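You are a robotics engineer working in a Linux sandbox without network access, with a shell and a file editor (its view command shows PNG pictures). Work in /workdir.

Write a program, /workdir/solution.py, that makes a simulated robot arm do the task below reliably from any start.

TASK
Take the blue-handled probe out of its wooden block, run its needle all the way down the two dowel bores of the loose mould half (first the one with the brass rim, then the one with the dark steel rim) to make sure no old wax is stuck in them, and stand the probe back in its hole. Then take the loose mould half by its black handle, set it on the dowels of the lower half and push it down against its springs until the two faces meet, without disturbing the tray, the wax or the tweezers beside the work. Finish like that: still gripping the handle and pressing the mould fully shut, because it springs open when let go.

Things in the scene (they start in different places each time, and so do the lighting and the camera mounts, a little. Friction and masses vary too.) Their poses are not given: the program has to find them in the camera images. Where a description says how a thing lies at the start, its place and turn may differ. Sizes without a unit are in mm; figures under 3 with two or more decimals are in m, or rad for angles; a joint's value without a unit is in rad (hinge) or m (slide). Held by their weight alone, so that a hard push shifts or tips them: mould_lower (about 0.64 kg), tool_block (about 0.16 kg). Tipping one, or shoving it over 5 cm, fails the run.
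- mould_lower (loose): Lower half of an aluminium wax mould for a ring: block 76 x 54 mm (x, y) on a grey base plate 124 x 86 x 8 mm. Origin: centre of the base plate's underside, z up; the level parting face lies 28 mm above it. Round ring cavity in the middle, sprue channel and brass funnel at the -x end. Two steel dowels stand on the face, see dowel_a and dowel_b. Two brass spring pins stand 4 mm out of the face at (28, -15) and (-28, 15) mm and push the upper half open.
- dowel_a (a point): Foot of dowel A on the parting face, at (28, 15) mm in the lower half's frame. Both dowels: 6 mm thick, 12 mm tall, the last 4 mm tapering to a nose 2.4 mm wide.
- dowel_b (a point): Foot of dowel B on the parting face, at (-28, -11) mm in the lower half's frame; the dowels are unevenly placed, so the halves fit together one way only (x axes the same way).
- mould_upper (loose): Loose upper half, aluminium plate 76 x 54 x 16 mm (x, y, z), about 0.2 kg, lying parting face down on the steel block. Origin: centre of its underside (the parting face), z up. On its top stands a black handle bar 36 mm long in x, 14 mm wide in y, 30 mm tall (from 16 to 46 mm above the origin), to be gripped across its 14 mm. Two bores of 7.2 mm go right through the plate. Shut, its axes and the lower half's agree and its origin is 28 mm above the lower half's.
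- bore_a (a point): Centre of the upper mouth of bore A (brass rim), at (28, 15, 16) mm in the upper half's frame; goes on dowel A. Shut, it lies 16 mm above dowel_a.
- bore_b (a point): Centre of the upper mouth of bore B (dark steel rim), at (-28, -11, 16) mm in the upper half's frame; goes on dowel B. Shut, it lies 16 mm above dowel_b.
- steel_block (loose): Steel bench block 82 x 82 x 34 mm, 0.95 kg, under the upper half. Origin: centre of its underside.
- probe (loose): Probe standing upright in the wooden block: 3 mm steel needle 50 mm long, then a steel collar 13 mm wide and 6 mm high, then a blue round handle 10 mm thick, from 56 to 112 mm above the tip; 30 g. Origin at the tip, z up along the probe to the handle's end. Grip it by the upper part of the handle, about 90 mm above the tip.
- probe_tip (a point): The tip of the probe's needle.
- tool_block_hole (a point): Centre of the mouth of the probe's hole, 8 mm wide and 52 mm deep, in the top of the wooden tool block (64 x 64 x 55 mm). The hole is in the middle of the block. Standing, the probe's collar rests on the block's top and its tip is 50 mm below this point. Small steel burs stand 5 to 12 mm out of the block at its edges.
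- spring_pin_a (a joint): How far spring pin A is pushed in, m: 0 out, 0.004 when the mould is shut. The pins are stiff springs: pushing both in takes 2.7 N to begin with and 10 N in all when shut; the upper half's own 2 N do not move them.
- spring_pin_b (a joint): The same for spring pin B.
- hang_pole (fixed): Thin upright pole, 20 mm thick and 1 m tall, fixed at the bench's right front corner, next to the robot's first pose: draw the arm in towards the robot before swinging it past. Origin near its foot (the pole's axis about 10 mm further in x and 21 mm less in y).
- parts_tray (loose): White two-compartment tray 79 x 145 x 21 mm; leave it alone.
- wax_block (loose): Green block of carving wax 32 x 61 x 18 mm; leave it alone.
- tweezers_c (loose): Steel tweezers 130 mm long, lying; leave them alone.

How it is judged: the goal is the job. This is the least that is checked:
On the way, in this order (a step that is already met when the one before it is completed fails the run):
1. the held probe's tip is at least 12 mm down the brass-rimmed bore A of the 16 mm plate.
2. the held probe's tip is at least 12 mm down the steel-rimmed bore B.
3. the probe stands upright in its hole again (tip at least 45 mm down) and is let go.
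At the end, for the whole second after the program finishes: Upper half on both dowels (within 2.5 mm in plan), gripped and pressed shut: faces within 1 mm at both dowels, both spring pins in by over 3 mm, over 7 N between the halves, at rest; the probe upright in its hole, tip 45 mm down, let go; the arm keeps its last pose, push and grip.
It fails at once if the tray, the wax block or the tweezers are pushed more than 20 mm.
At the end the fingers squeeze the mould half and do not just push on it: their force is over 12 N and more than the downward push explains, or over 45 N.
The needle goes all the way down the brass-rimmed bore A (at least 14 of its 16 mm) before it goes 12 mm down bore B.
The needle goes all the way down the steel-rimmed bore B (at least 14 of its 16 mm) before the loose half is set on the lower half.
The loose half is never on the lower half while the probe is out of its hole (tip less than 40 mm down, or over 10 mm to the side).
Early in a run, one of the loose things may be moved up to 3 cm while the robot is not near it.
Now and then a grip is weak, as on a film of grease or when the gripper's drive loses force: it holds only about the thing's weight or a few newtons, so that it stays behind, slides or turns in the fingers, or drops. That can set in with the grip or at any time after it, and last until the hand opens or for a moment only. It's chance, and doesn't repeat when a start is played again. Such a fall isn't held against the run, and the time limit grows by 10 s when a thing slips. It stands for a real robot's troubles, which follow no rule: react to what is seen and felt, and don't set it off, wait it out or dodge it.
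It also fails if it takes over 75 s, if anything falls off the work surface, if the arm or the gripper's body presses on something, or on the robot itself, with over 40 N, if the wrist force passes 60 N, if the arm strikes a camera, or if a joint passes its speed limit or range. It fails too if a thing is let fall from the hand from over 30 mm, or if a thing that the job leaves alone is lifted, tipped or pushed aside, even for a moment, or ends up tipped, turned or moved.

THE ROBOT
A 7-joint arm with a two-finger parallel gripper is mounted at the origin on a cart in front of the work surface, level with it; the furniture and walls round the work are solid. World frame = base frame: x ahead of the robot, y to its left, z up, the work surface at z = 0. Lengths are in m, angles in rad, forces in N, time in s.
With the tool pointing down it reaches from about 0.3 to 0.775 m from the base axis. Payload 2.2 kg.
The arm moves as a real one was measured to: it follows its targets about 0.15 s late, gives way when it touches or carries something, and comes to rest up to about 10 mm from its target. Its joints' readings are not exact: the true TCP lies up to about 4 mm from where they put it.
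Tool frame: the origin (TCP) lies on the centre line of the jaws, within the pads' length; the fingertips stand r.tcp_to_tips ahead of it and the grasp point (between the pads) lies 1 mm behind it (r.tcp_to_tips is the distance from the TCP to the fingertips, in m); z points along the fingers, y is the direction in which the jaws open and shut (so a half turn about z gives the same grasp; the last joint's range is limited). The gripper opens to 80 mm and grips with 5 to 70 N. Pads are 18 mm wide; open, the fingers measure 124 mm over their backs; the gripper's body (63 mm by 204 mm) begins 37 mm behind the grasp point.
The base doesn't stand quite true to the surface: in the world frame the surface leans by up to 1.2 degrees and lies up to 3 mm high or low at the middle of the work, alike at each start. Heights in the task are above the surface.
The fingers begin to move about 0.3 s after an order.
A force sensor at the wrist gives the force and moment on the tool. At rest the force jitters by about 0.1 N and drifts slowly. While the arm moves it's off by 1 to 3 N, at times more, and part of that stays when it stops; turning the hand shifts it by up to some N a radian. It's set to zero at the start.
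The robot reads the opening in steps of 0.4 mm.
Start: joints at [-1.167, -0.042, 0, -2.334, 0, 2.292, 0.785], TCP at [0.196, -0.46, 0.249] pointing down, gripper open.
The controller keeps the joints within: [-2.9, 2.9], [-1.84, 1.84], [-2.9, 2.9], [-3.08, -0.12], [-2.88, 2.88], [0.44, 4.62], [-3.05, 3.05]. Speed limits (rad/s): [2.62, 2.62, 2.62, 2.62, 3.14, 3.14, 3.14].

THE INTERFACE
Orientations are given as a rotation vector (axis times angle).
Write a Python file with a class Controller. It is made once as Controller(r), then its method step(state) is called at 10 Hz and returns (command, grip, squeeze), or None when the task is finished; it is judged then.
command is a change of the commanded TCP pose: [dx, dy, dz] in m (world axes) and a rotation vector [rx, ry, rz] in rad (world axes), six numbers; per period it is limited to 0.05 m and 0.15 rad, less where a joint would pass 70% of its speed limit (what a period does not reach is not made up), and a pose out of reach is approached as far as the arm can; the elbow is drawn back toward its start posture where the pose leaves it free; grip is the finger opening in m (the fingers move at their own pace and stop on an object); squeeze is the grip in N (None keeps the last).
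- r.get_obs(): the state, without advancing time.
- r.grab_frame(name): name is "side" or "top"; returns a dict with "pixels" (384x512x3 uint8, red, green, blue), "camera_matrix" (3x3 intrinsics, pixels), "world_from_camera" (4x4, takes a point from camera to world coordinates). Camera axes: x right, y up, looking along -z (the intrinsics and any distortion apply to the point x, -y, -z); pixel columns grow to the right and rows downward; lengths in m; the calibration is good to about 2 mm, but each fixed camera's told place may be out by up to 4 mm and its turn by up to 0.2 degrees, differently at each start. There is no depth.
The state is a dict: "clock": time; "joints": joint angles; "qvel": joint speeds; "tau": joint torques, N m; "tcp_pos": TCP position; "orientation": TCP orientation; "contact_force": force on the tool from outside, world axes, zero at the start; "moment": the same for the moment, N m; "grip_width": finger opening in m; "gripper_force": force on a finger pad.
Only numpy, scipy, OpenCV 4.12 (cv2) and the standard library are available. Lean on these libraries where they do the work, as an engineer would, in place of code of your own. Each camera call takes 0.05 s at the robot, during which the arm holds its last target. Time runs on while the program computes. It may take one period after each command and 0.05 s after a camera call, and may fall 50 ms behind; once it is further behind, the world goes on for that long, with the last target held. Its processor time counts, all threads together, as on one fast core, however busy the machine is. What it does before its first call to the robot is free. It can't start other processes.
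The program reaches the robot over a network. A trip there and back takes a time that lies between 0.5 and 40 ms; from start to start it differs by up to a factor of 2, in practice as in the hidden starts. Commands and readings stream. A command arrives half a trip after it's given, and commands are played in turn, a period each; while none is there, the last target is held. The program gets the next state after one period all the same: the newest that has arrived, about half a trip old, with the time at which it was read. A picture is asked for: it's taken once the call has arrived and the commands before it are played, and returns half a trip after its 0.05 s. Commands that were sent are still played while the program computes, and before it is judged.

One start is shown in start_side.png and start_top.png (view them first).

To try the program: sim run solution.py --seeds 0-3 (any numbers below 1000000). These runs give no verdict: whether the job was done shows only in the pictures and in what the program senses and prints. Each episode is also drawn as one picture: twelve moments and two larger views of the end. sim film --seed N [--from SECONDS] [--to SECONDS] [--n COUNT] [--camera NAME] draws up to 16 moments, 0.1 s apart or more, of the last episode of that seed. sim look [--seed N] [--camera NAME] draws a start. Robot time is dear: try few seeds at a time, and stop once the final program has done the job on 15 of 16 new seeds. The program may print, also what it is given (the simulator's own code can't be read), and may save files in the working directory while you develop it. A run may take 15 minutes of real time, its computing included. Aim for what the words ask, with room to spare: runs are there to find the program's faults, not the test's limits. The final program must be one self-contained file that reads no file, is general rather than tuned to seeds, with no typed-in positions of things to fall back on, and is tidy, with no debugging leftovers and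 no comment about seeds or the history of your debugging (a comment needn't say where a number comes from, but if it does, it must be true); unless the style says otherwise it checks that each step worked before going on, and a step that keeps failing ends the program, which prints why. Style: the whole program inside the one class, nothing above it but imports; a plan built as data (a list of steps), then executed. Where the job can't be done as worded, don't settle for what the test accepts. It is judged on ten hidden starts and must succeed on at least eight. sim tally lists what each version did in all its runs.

View /workdir/start_side.png

View /workdir/start_top.png

```bash
cd /workdir; ls -la; sim --help; sim run --help; sim look --help; sim film --help; python3 -V; nproc
```

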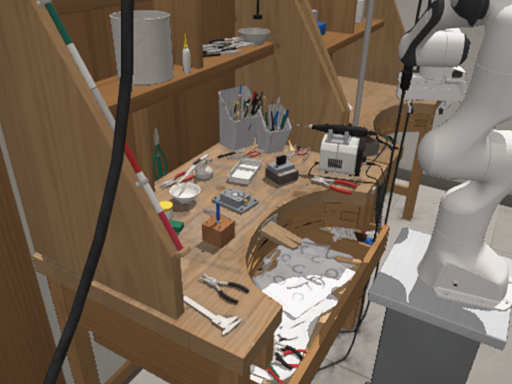

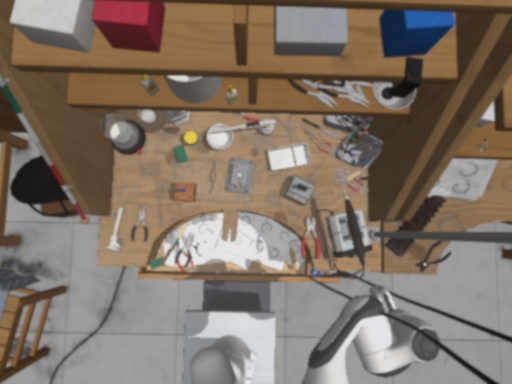

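```text
total 536
drwxr-xr-x  3 agent agent   4096 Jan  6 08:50 .
drwxr-xr-x 23 root  root    4096 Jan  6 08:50 ..
drwxr-xr-x  2 agent agent   4096 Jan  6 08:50 pics
-rw-r--r--  1 agent agent 283000 Jan  1  1970 start_side.png
-rw-r--r--  1 agent agent 246131 Jan  1  1970 start_top.png
usage: sim [-h] {run,look,film,tally} ...

positional arguments:
  {run,look,film,tally}

options:
  -h, --help            show this help message and exit
usage: sim run [-h] [--seeds SEEDS] [--film] program

positional arguments:
  program

options:
  -h, --help     show this help message and exit
  --seeds SEEDS
  --film
usage: sim look [-h] [--seed SEED] [--camera CAMERA]

options:
  -h, --help       show this help message and exit
  --seed SEED
  --camera CAMERA
usage: sim film [-h] [--seed SEED] [--from START] [--to STOP] [--n N]
                [--camera CAMERA]

options:
  -h, --help       show this help message and exit
  --seed SEED
  --from START
  --to STOP
  --n N
  --camera CAMERA
Python 3.13.15
4
```

```bash
cd /workdir; mkdir -p dev data; cat > dev/grab.py <<'E'
import numpy as np, pickle, time, os
class Controller:
    def __init__(s,r):
        s.r=r
        print([a for a in dir(r) if not a.startswith('_')], r.tcp_to_tips)
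        o=r.get_obs(); print(o)
        d={}
        for n in ('side','top'):
            d[n]=[r.grab_frame(n) for i in range(4)]
            print({k:v for k,v in d[n][0].items() if k!='pixels'})
        k=len([f for f in os.listdir('/workdir/data') if f.startswith('g')])
        pickle.dump(d,open(f'/workdir/data/g{k}.pkl','wb'))
    def step(s,st): return None
E
sim run dev/grab.py --seeds 0-1; sim look --seed 2; ls pics data; sim tally; pip list 2>/dev/null
```

```text
seed 0: ran (1.92 s)
  peaks (forces smoothed over 0.04 s; joint_speed as a share of its limit): {'wrist_N': 0.07, 'joint_speed': 0.0}
  printed:
    ['Unreachable', 'get_obs', 'grab_frame', 'tcp_to_tips'] 0.008
    {'clock': 0.0, 'joints': array([-1.16710880e+00, -4.26052222e-02,  1.17164790e-04, -2.33725077e+00,
           -5.87335885e-08,  2.29222214e+00,  7.85416932e-01]), 'qvel': array([-3.30982394e-03, -1.53745329e-03, -2.46599502e-03,  4.99366386e-05,
            1.86212394e-03,  5.23750967e-03,  2.99192561e-04]), 'tau': array([ -0.1474249 , -26.80521763,  -0.1855225 ,  21.43177967,
             0.47831349,   2.47368999,   0.04031375]), 'tcp_pos': array([ 0.19599116, -0.45869049,  0.24831551]), 'orientation': array([-2.62066086,  1.73013587,  0.00317987]), 'contact_force': array([0., 0., 0.]), 'moment': array([-0.00160423, -0.00103768, -0.00241302]), 'gripper_force': 0.0, 'grip_width': 0.080514}
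    {'camera_matrix': array([[462.09123166,   0.        , 255.19596461],
           [  0.        , 462.09123166, 187.0574605 ],
           [  0.        ,   0.        ,   1.        ]]), 'world_from_camera': array([[-0.88209372,  0.20562463, -0.42382683, -0.03174227],
           [-0.47064091, -0.42325053,  0.77418094,  1.02561785],
           [-0.02019426,  0.88237039,  0.470122  ,  0.73084681],
           [ 0.        ,  0.        ,  0.        ,  1.        ]])}
    {'camera_matrix': array([[385.58550593,   0.        , 256.84672759],
           [  0.        , 385.58550593, 191.32293331],
           [  0.        ,   0.        ,   1.        ]]), 'world_from_camera': array([[ 0.00407864,  0.99275939, -0.12005064,  0.4321309 ],
           [-0.99996431,  0.00316084, -0.00783453, -0.0568894 ],
           [-0.00739835,  0.12007831,  0.99273686,  1.36663558],
           [ 0.        ,  0.        ,  0.        ,  1.        ]])}
seed 1: ran (1.93 s)
  peaks (forces smoothed over 0.04 s; joint_speed as a share of its limit): {'wrist_N': 0.07, 'joint_speed': 0.0}
  printed:
    ['Unreachable', 'get_obs', 'grab_frame', 'tcp_to_tips'] 0.008
    {'clock': 0.0, 'joints': array([-1.16709794e+00, -4.25952720e-02,  1.02023278e-04, -2.33726158e+00,
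            3.00832881e-06,  2.29225086e+00,  7.85395472e-01]), 'qvel': array([-0.00283734, -0.00033751,  0.00369852,  0.00284515,  0.00226771,
            0.00278493,  0.00122488]), 'tau': array([ -0.14689141, -26.80124791,  -0.18361411,  21.43650518,
             0.48184967,   2.47521464,   0.0402516 ]), 'tcp_pos': array([ 0.19598988, -0.45869197,  0.24830841]), 'orientation': array([-2.62067558,  1.73011706,  0.00316686]), 'contact_force': array([0., 0., 0.]), 'moment': array([ 0.00238119, -0.00544806,  0.00161186]), 'gripper_force': 0.0, 'grip_width': 0.080514}
    {'camera_matrix': array([[462.09123166,   0.        , 255.19596461],
           [  0.        , 462.09123166, 187.0574605 ],
           [  0.        ,   0.        ,   1.        ]]), 'world_from_camera': array([[-0.8893506 ,  0.21276729, -0.40470433, -0.01424817],
           [-0.45703593, -0.43919402,  0.77345121,  1.03059974],
           [-0.0131786 ,  0.87283371,  0.48783976,  0.75388187],
           [ 0.        ,  0.        ,  0.        ,  1.        ]])}
    {'camera_matrix': array([[385.58550593,   0.        , 256.84672759],
           [  0.        , 385.58550593, 191.32293331],
           [  0.        ,   0.        ,   1.        ]]), 'world_from_camera': array([[-0.01931339,  0.9952522 , -0.09539414,  0.43438484],
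           [-0.99980775, -0.01954827, -0.00152819, -0.06830707],
           [-0.00338572,  0.09534629,  0.99543841,  1.36363483],
           [ 0.        ,  0.        ,  0.        ,  1.        ]])}
2 run
picture: /workdir/pics/look_1.png
data:
g0.pkl
g1.pkl

pics:
look_1.png
version 1, dev/grab.py: 2 runs, on seeds 0-1; peak wrist force 0 N, highest fall 0 mm, largest shift of a thing to be left alone 0 mm
The program as it stands hasn't run.
```

```bash
cd /workdir; cat > dev/v.py <<'E'
import pickle,cv2,numpy as np,sys
def proj(f,P):
    T=np.linalg.inv(f['world_from_camera']);p=(np.atleast_2d(P)@T[:3,:3].T+T[:3,3])*[1,-1,-1]
    q=p@f['camera_matrix'].T;return q[:,:2]/q[:,2:]
if __name__=='__main__':
  for k in (0,1):
    d=pickle.load(open(f'data/g{k}.pkl','rb'))
    out=[]
    for n in('top','side'):
        fs=d[n];im=np.mean([f['pixels'] for f in fs],0)
        print(n,np.std([f['pixels'].astype(float) for f in fs],0).mean(), fs[0].keys())
        c=proj(fs[0],[.62,0,0])[0].astype(int)
        cr=im[c[1]-50:c[1]+50,c[0]-90:c[0]+90]
        out.append(cv2.resize(cr,None,fx=7,fy=7,interpolation=cv2.INTER_CUBIC).clip(0,255).astype(np.uint8)[...,::-1])
    cv2.imwrite(f'pics/z{k}.png',np.vstack(out))
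E
python3 dev/v.py
```

View /workdir/pics/z0.png

View /workdir/pics/z1.png

View /workdir/pics/look_1.png

```text
top 0.5073727128620487 dict_keys(['pixels', 'camera_matrix', 'world_from_camera'])
side 0.5504342415790485 dict_keys(['pixels', 'camera_matrix', 'world_from_camera'])
top 0.49452287020192703 dict_keys(['pixels', 'camera_matrix', 'world_from_camera'])
side 0.551547093369475 dict_keys(['pixels', 'camera_matrix', 'world_from_camera'])
```

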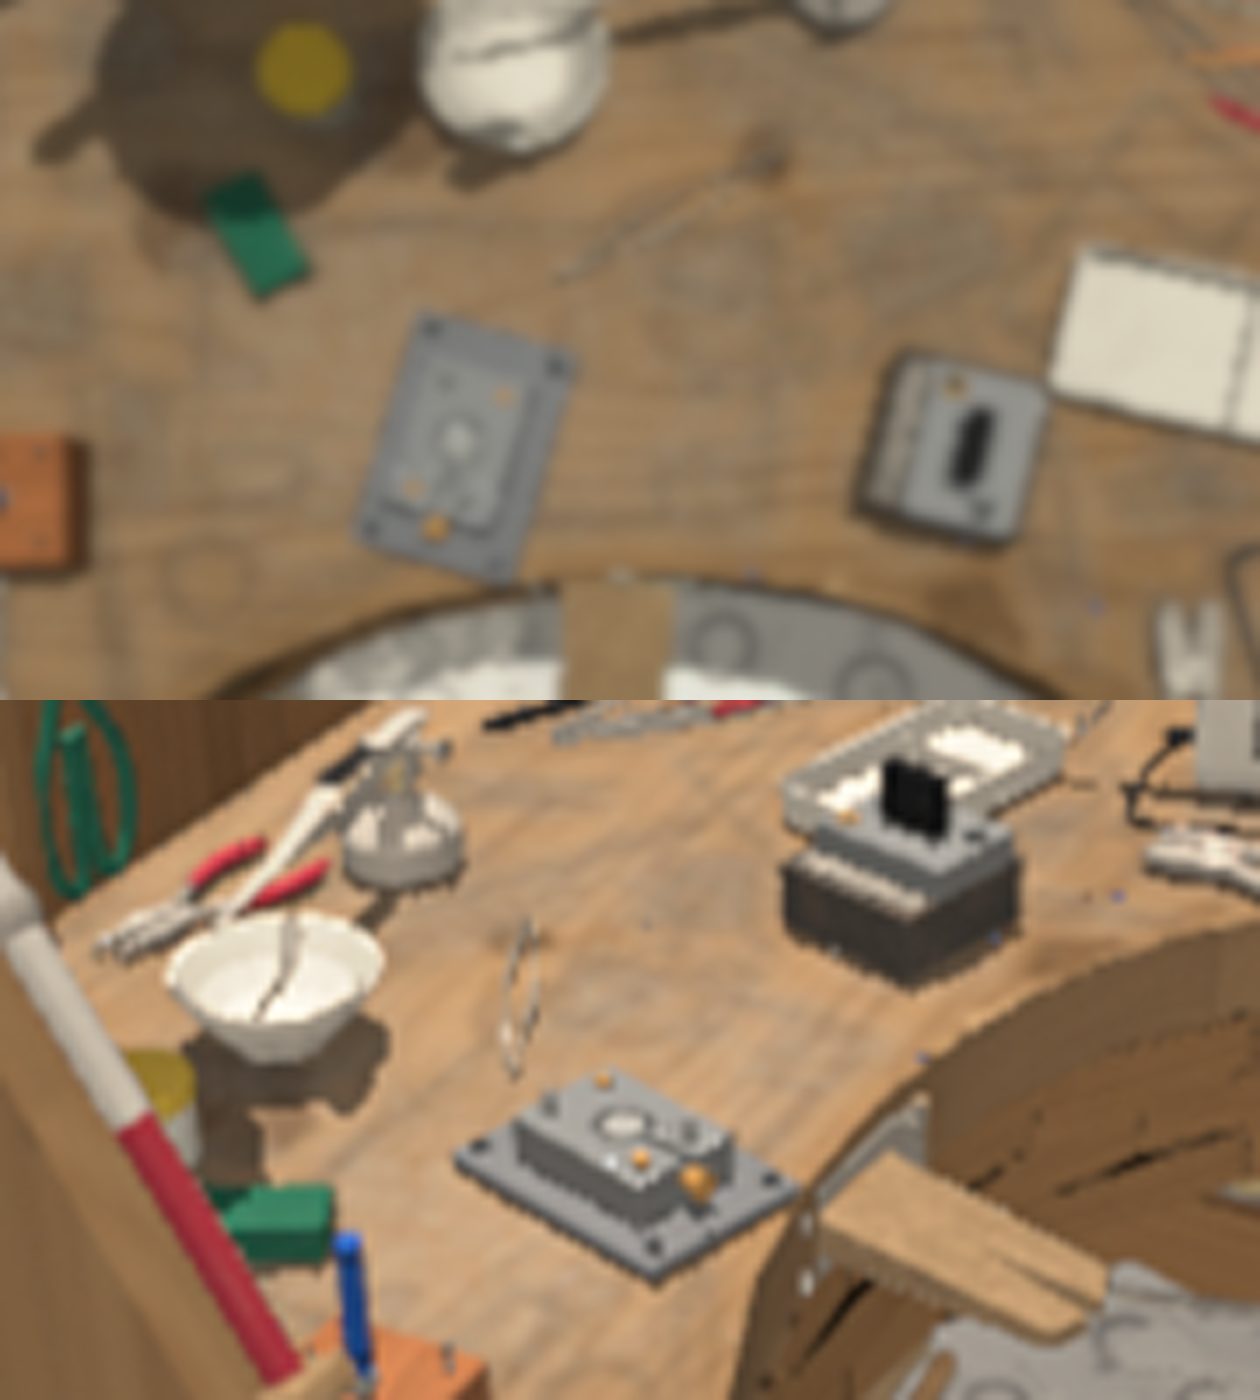

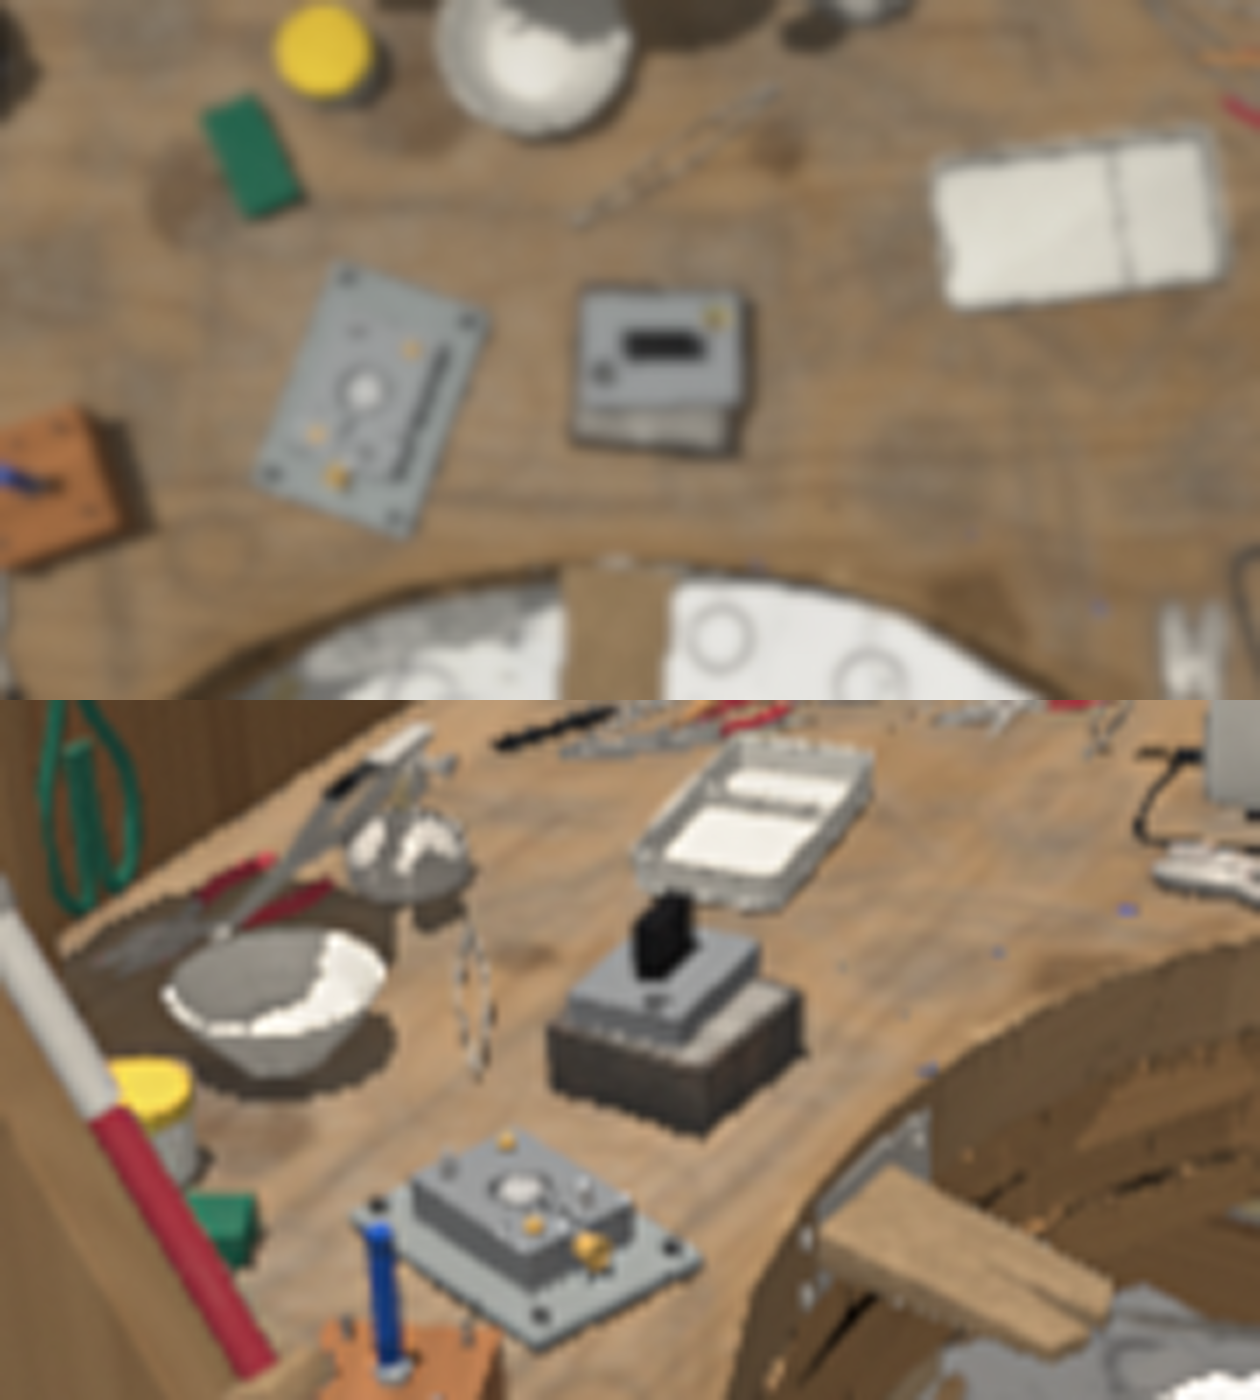

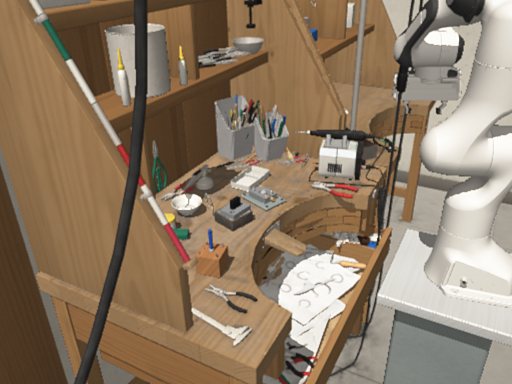

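```bash
cd /workdir; for s in 3 4 5 6 7 8 9 10 11 12 13 14; do for c in top side; do p=$(sim look --seed $s --camera $c | awk '{print $2}'); cp $p data/look_${s}_$c.png; done; done; ls pics | head -40; python3 - <<'E'
import cv2,numpy as np
for c,(x,y) in(('top',(150,105)),('side',(150,150))):
    t=[cv2.resize(cv2.imread(f'data/look_{s}_{c}.png')[y:y+130,x:x+190],None,fx=2.7,fy=2.7,interpolation=cv2.INTER_CUBIC) for s in range(3,15)]
    cv2.imwrite(f'pics/all_{c}.png',np.vstack([np.hstack(t[i:i+3]) for i in range(0,12,3)]))
E
```

View /workdir/pics/all_top.png

View /workdir/pics/all_side.png

```text
look_1.png
look_10.png
look_11.png
look_12.png
look_13.png
look_14.png
look_15.png
look_16.png
look_17.png
look_18.png
look_19.png
look_2.png
look_20.png
look_21.png
look_22.png
look_23.png
look_24.png
look_25.png
look_3.png
look_4.png
look_5.png
look_6.png
look_7.png
look_8.png
look_9.png
z0.png
z1.png
```

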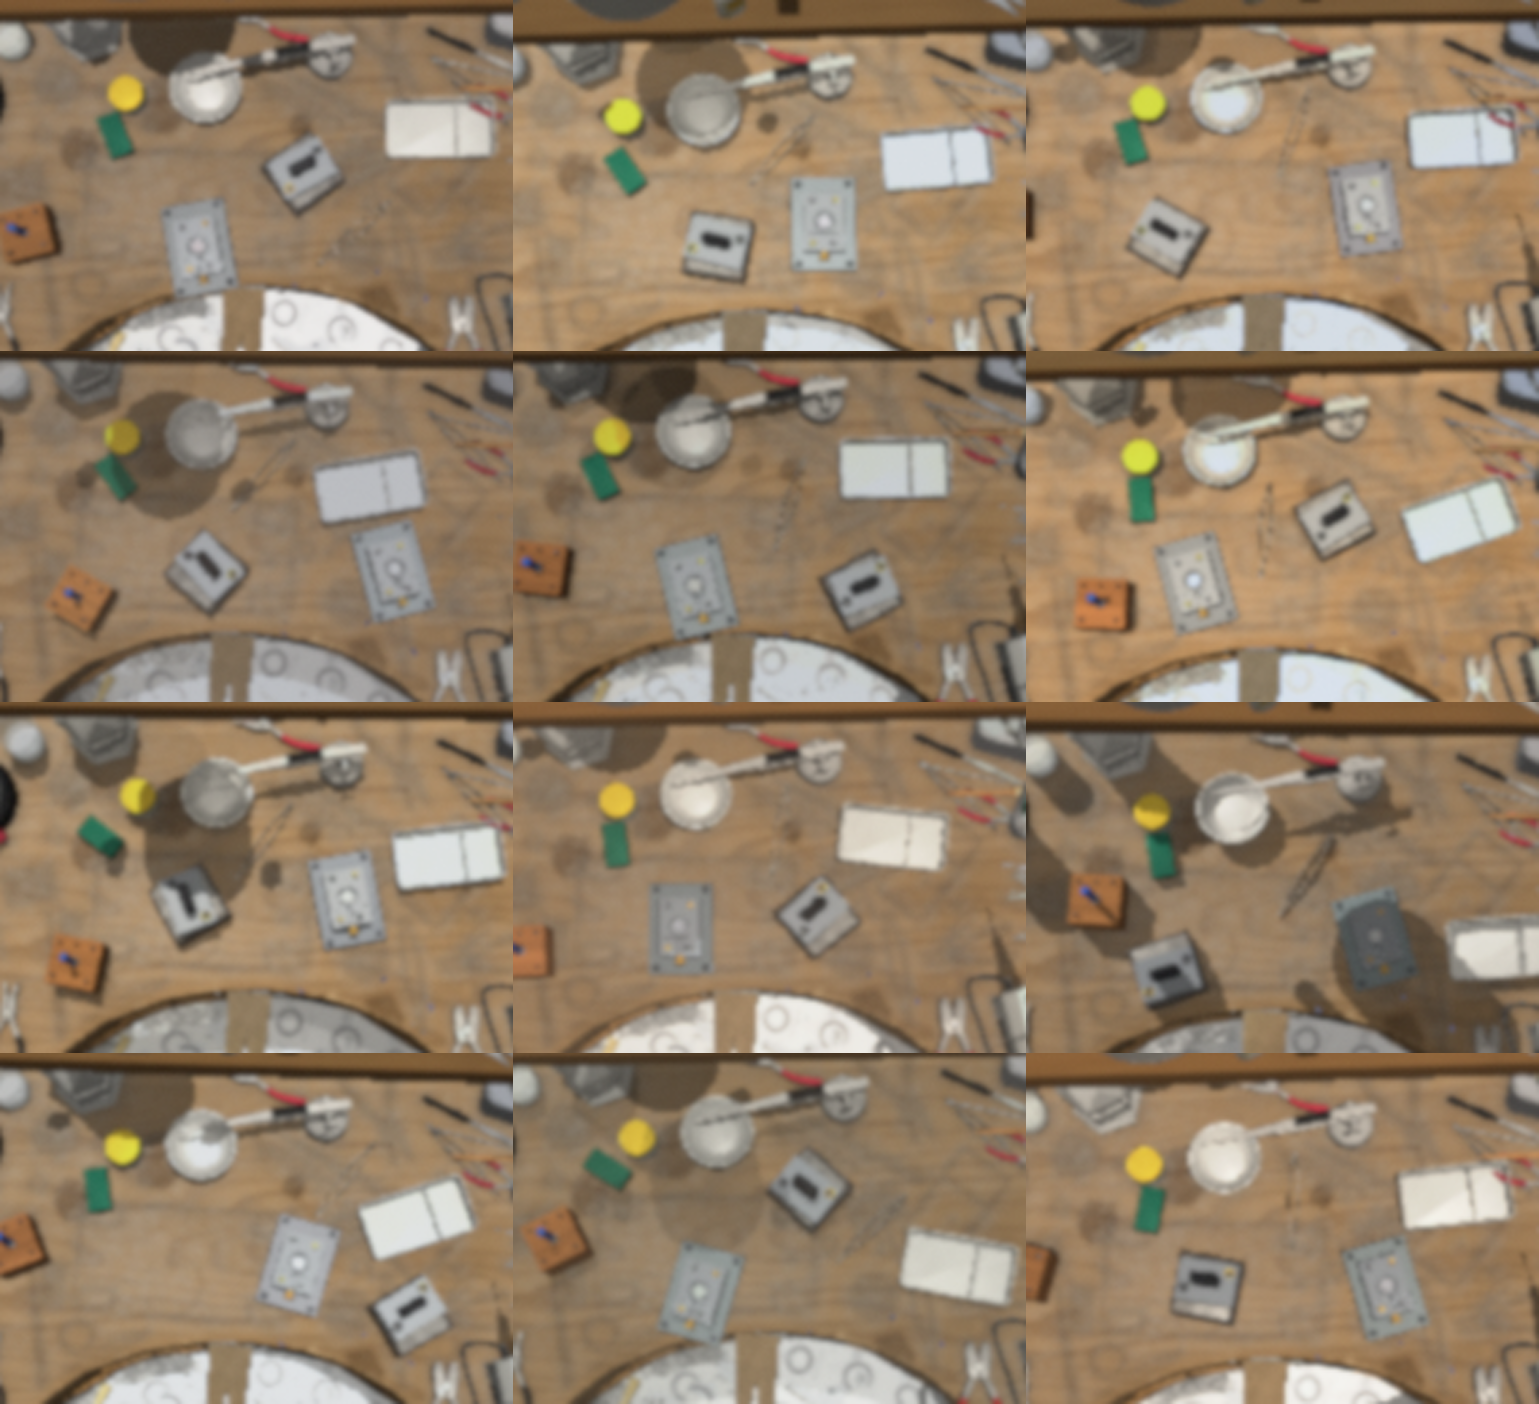

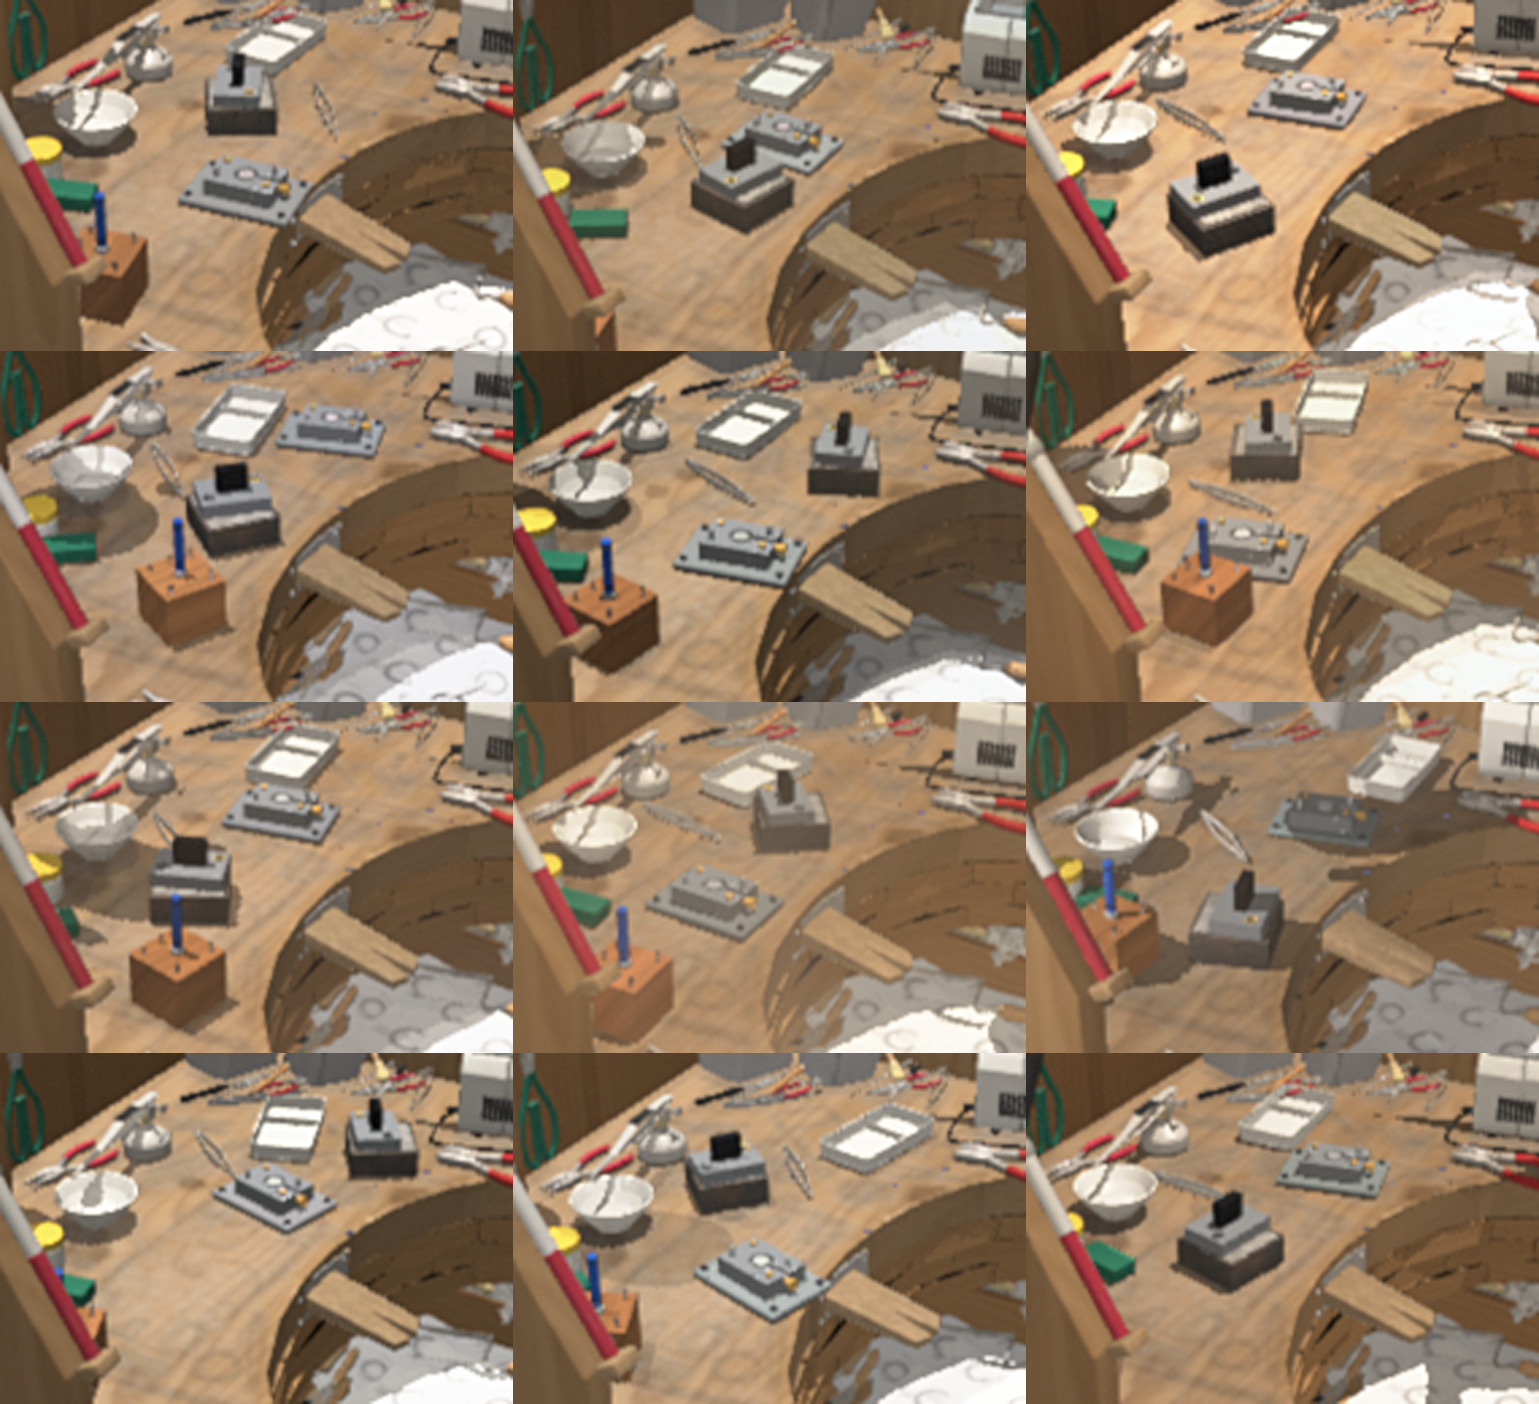

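```bash
cd /workdir; cat > dev/grab.py <<'E'
import numpy as np, pickle, time, os
class Controller:
    def __init__(s,r):
        d={n:[r.grab_frame(n)] for n in ('side','top')}
        k=len([f for f in os.listdir('/workdir/data') if f.startswith('g')])
        pickle.dump(d,open(f'/workdir/data/g{k}.pkl','wb'))
    def step(s,st): return None
E
for s in 2 3 4 5 6 7 8 9 10 11 12 13 14; do sim run dev/grab.py --seeds $s | head -1; done; python3 - <<'E'
import pickle,cv2,numpy as np
from dev.v import proj
out=[]
for k,cs in ((0,[(.6,.08,.02),(.6,-.17,.04)]),(1,[(.63,.13,.02),(.64,-.02,.04)])):
  d=pickle.load(open(f'data/g{k}.pkl','rb'))
  for n in('top','side'):
    f=d[n][0];row=[]
    for c in cs+[(.57,.31,.06)]:
        u=proj(f,c)[0].astype(int)
        row.append(cv2.resize(f['pixels'][u[1]-22:u[1]+22,u[0]-26:u[0]+26,::-1],None,fx=10,fy=10,interpolation=cv2.INTER_NEAREST))
    out.append(np.hstack(row))
cv2.imwrite('pics/raw.png',np.vstack(out))
E
```

View /workdir/pics/raw.png

```text
seed 2: ran (1.45 s)
seed 3: ran (1.47 s)
seed 4: ran (1.46 s)
seed 5: ran (1.47 s)
seed 6: ran (1.47 s)
seed 7: ran (1.47 s)
seed 8: ran (1.48 s)
seed 9: ran (1.46 s)
seed 10: ran (1.47 s)
seed 11: ran (1.46 s)
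seed 12: ran (1.45 s)
seed 13: ran (1.48 s)
seed 14: ran (1.47 s)
```

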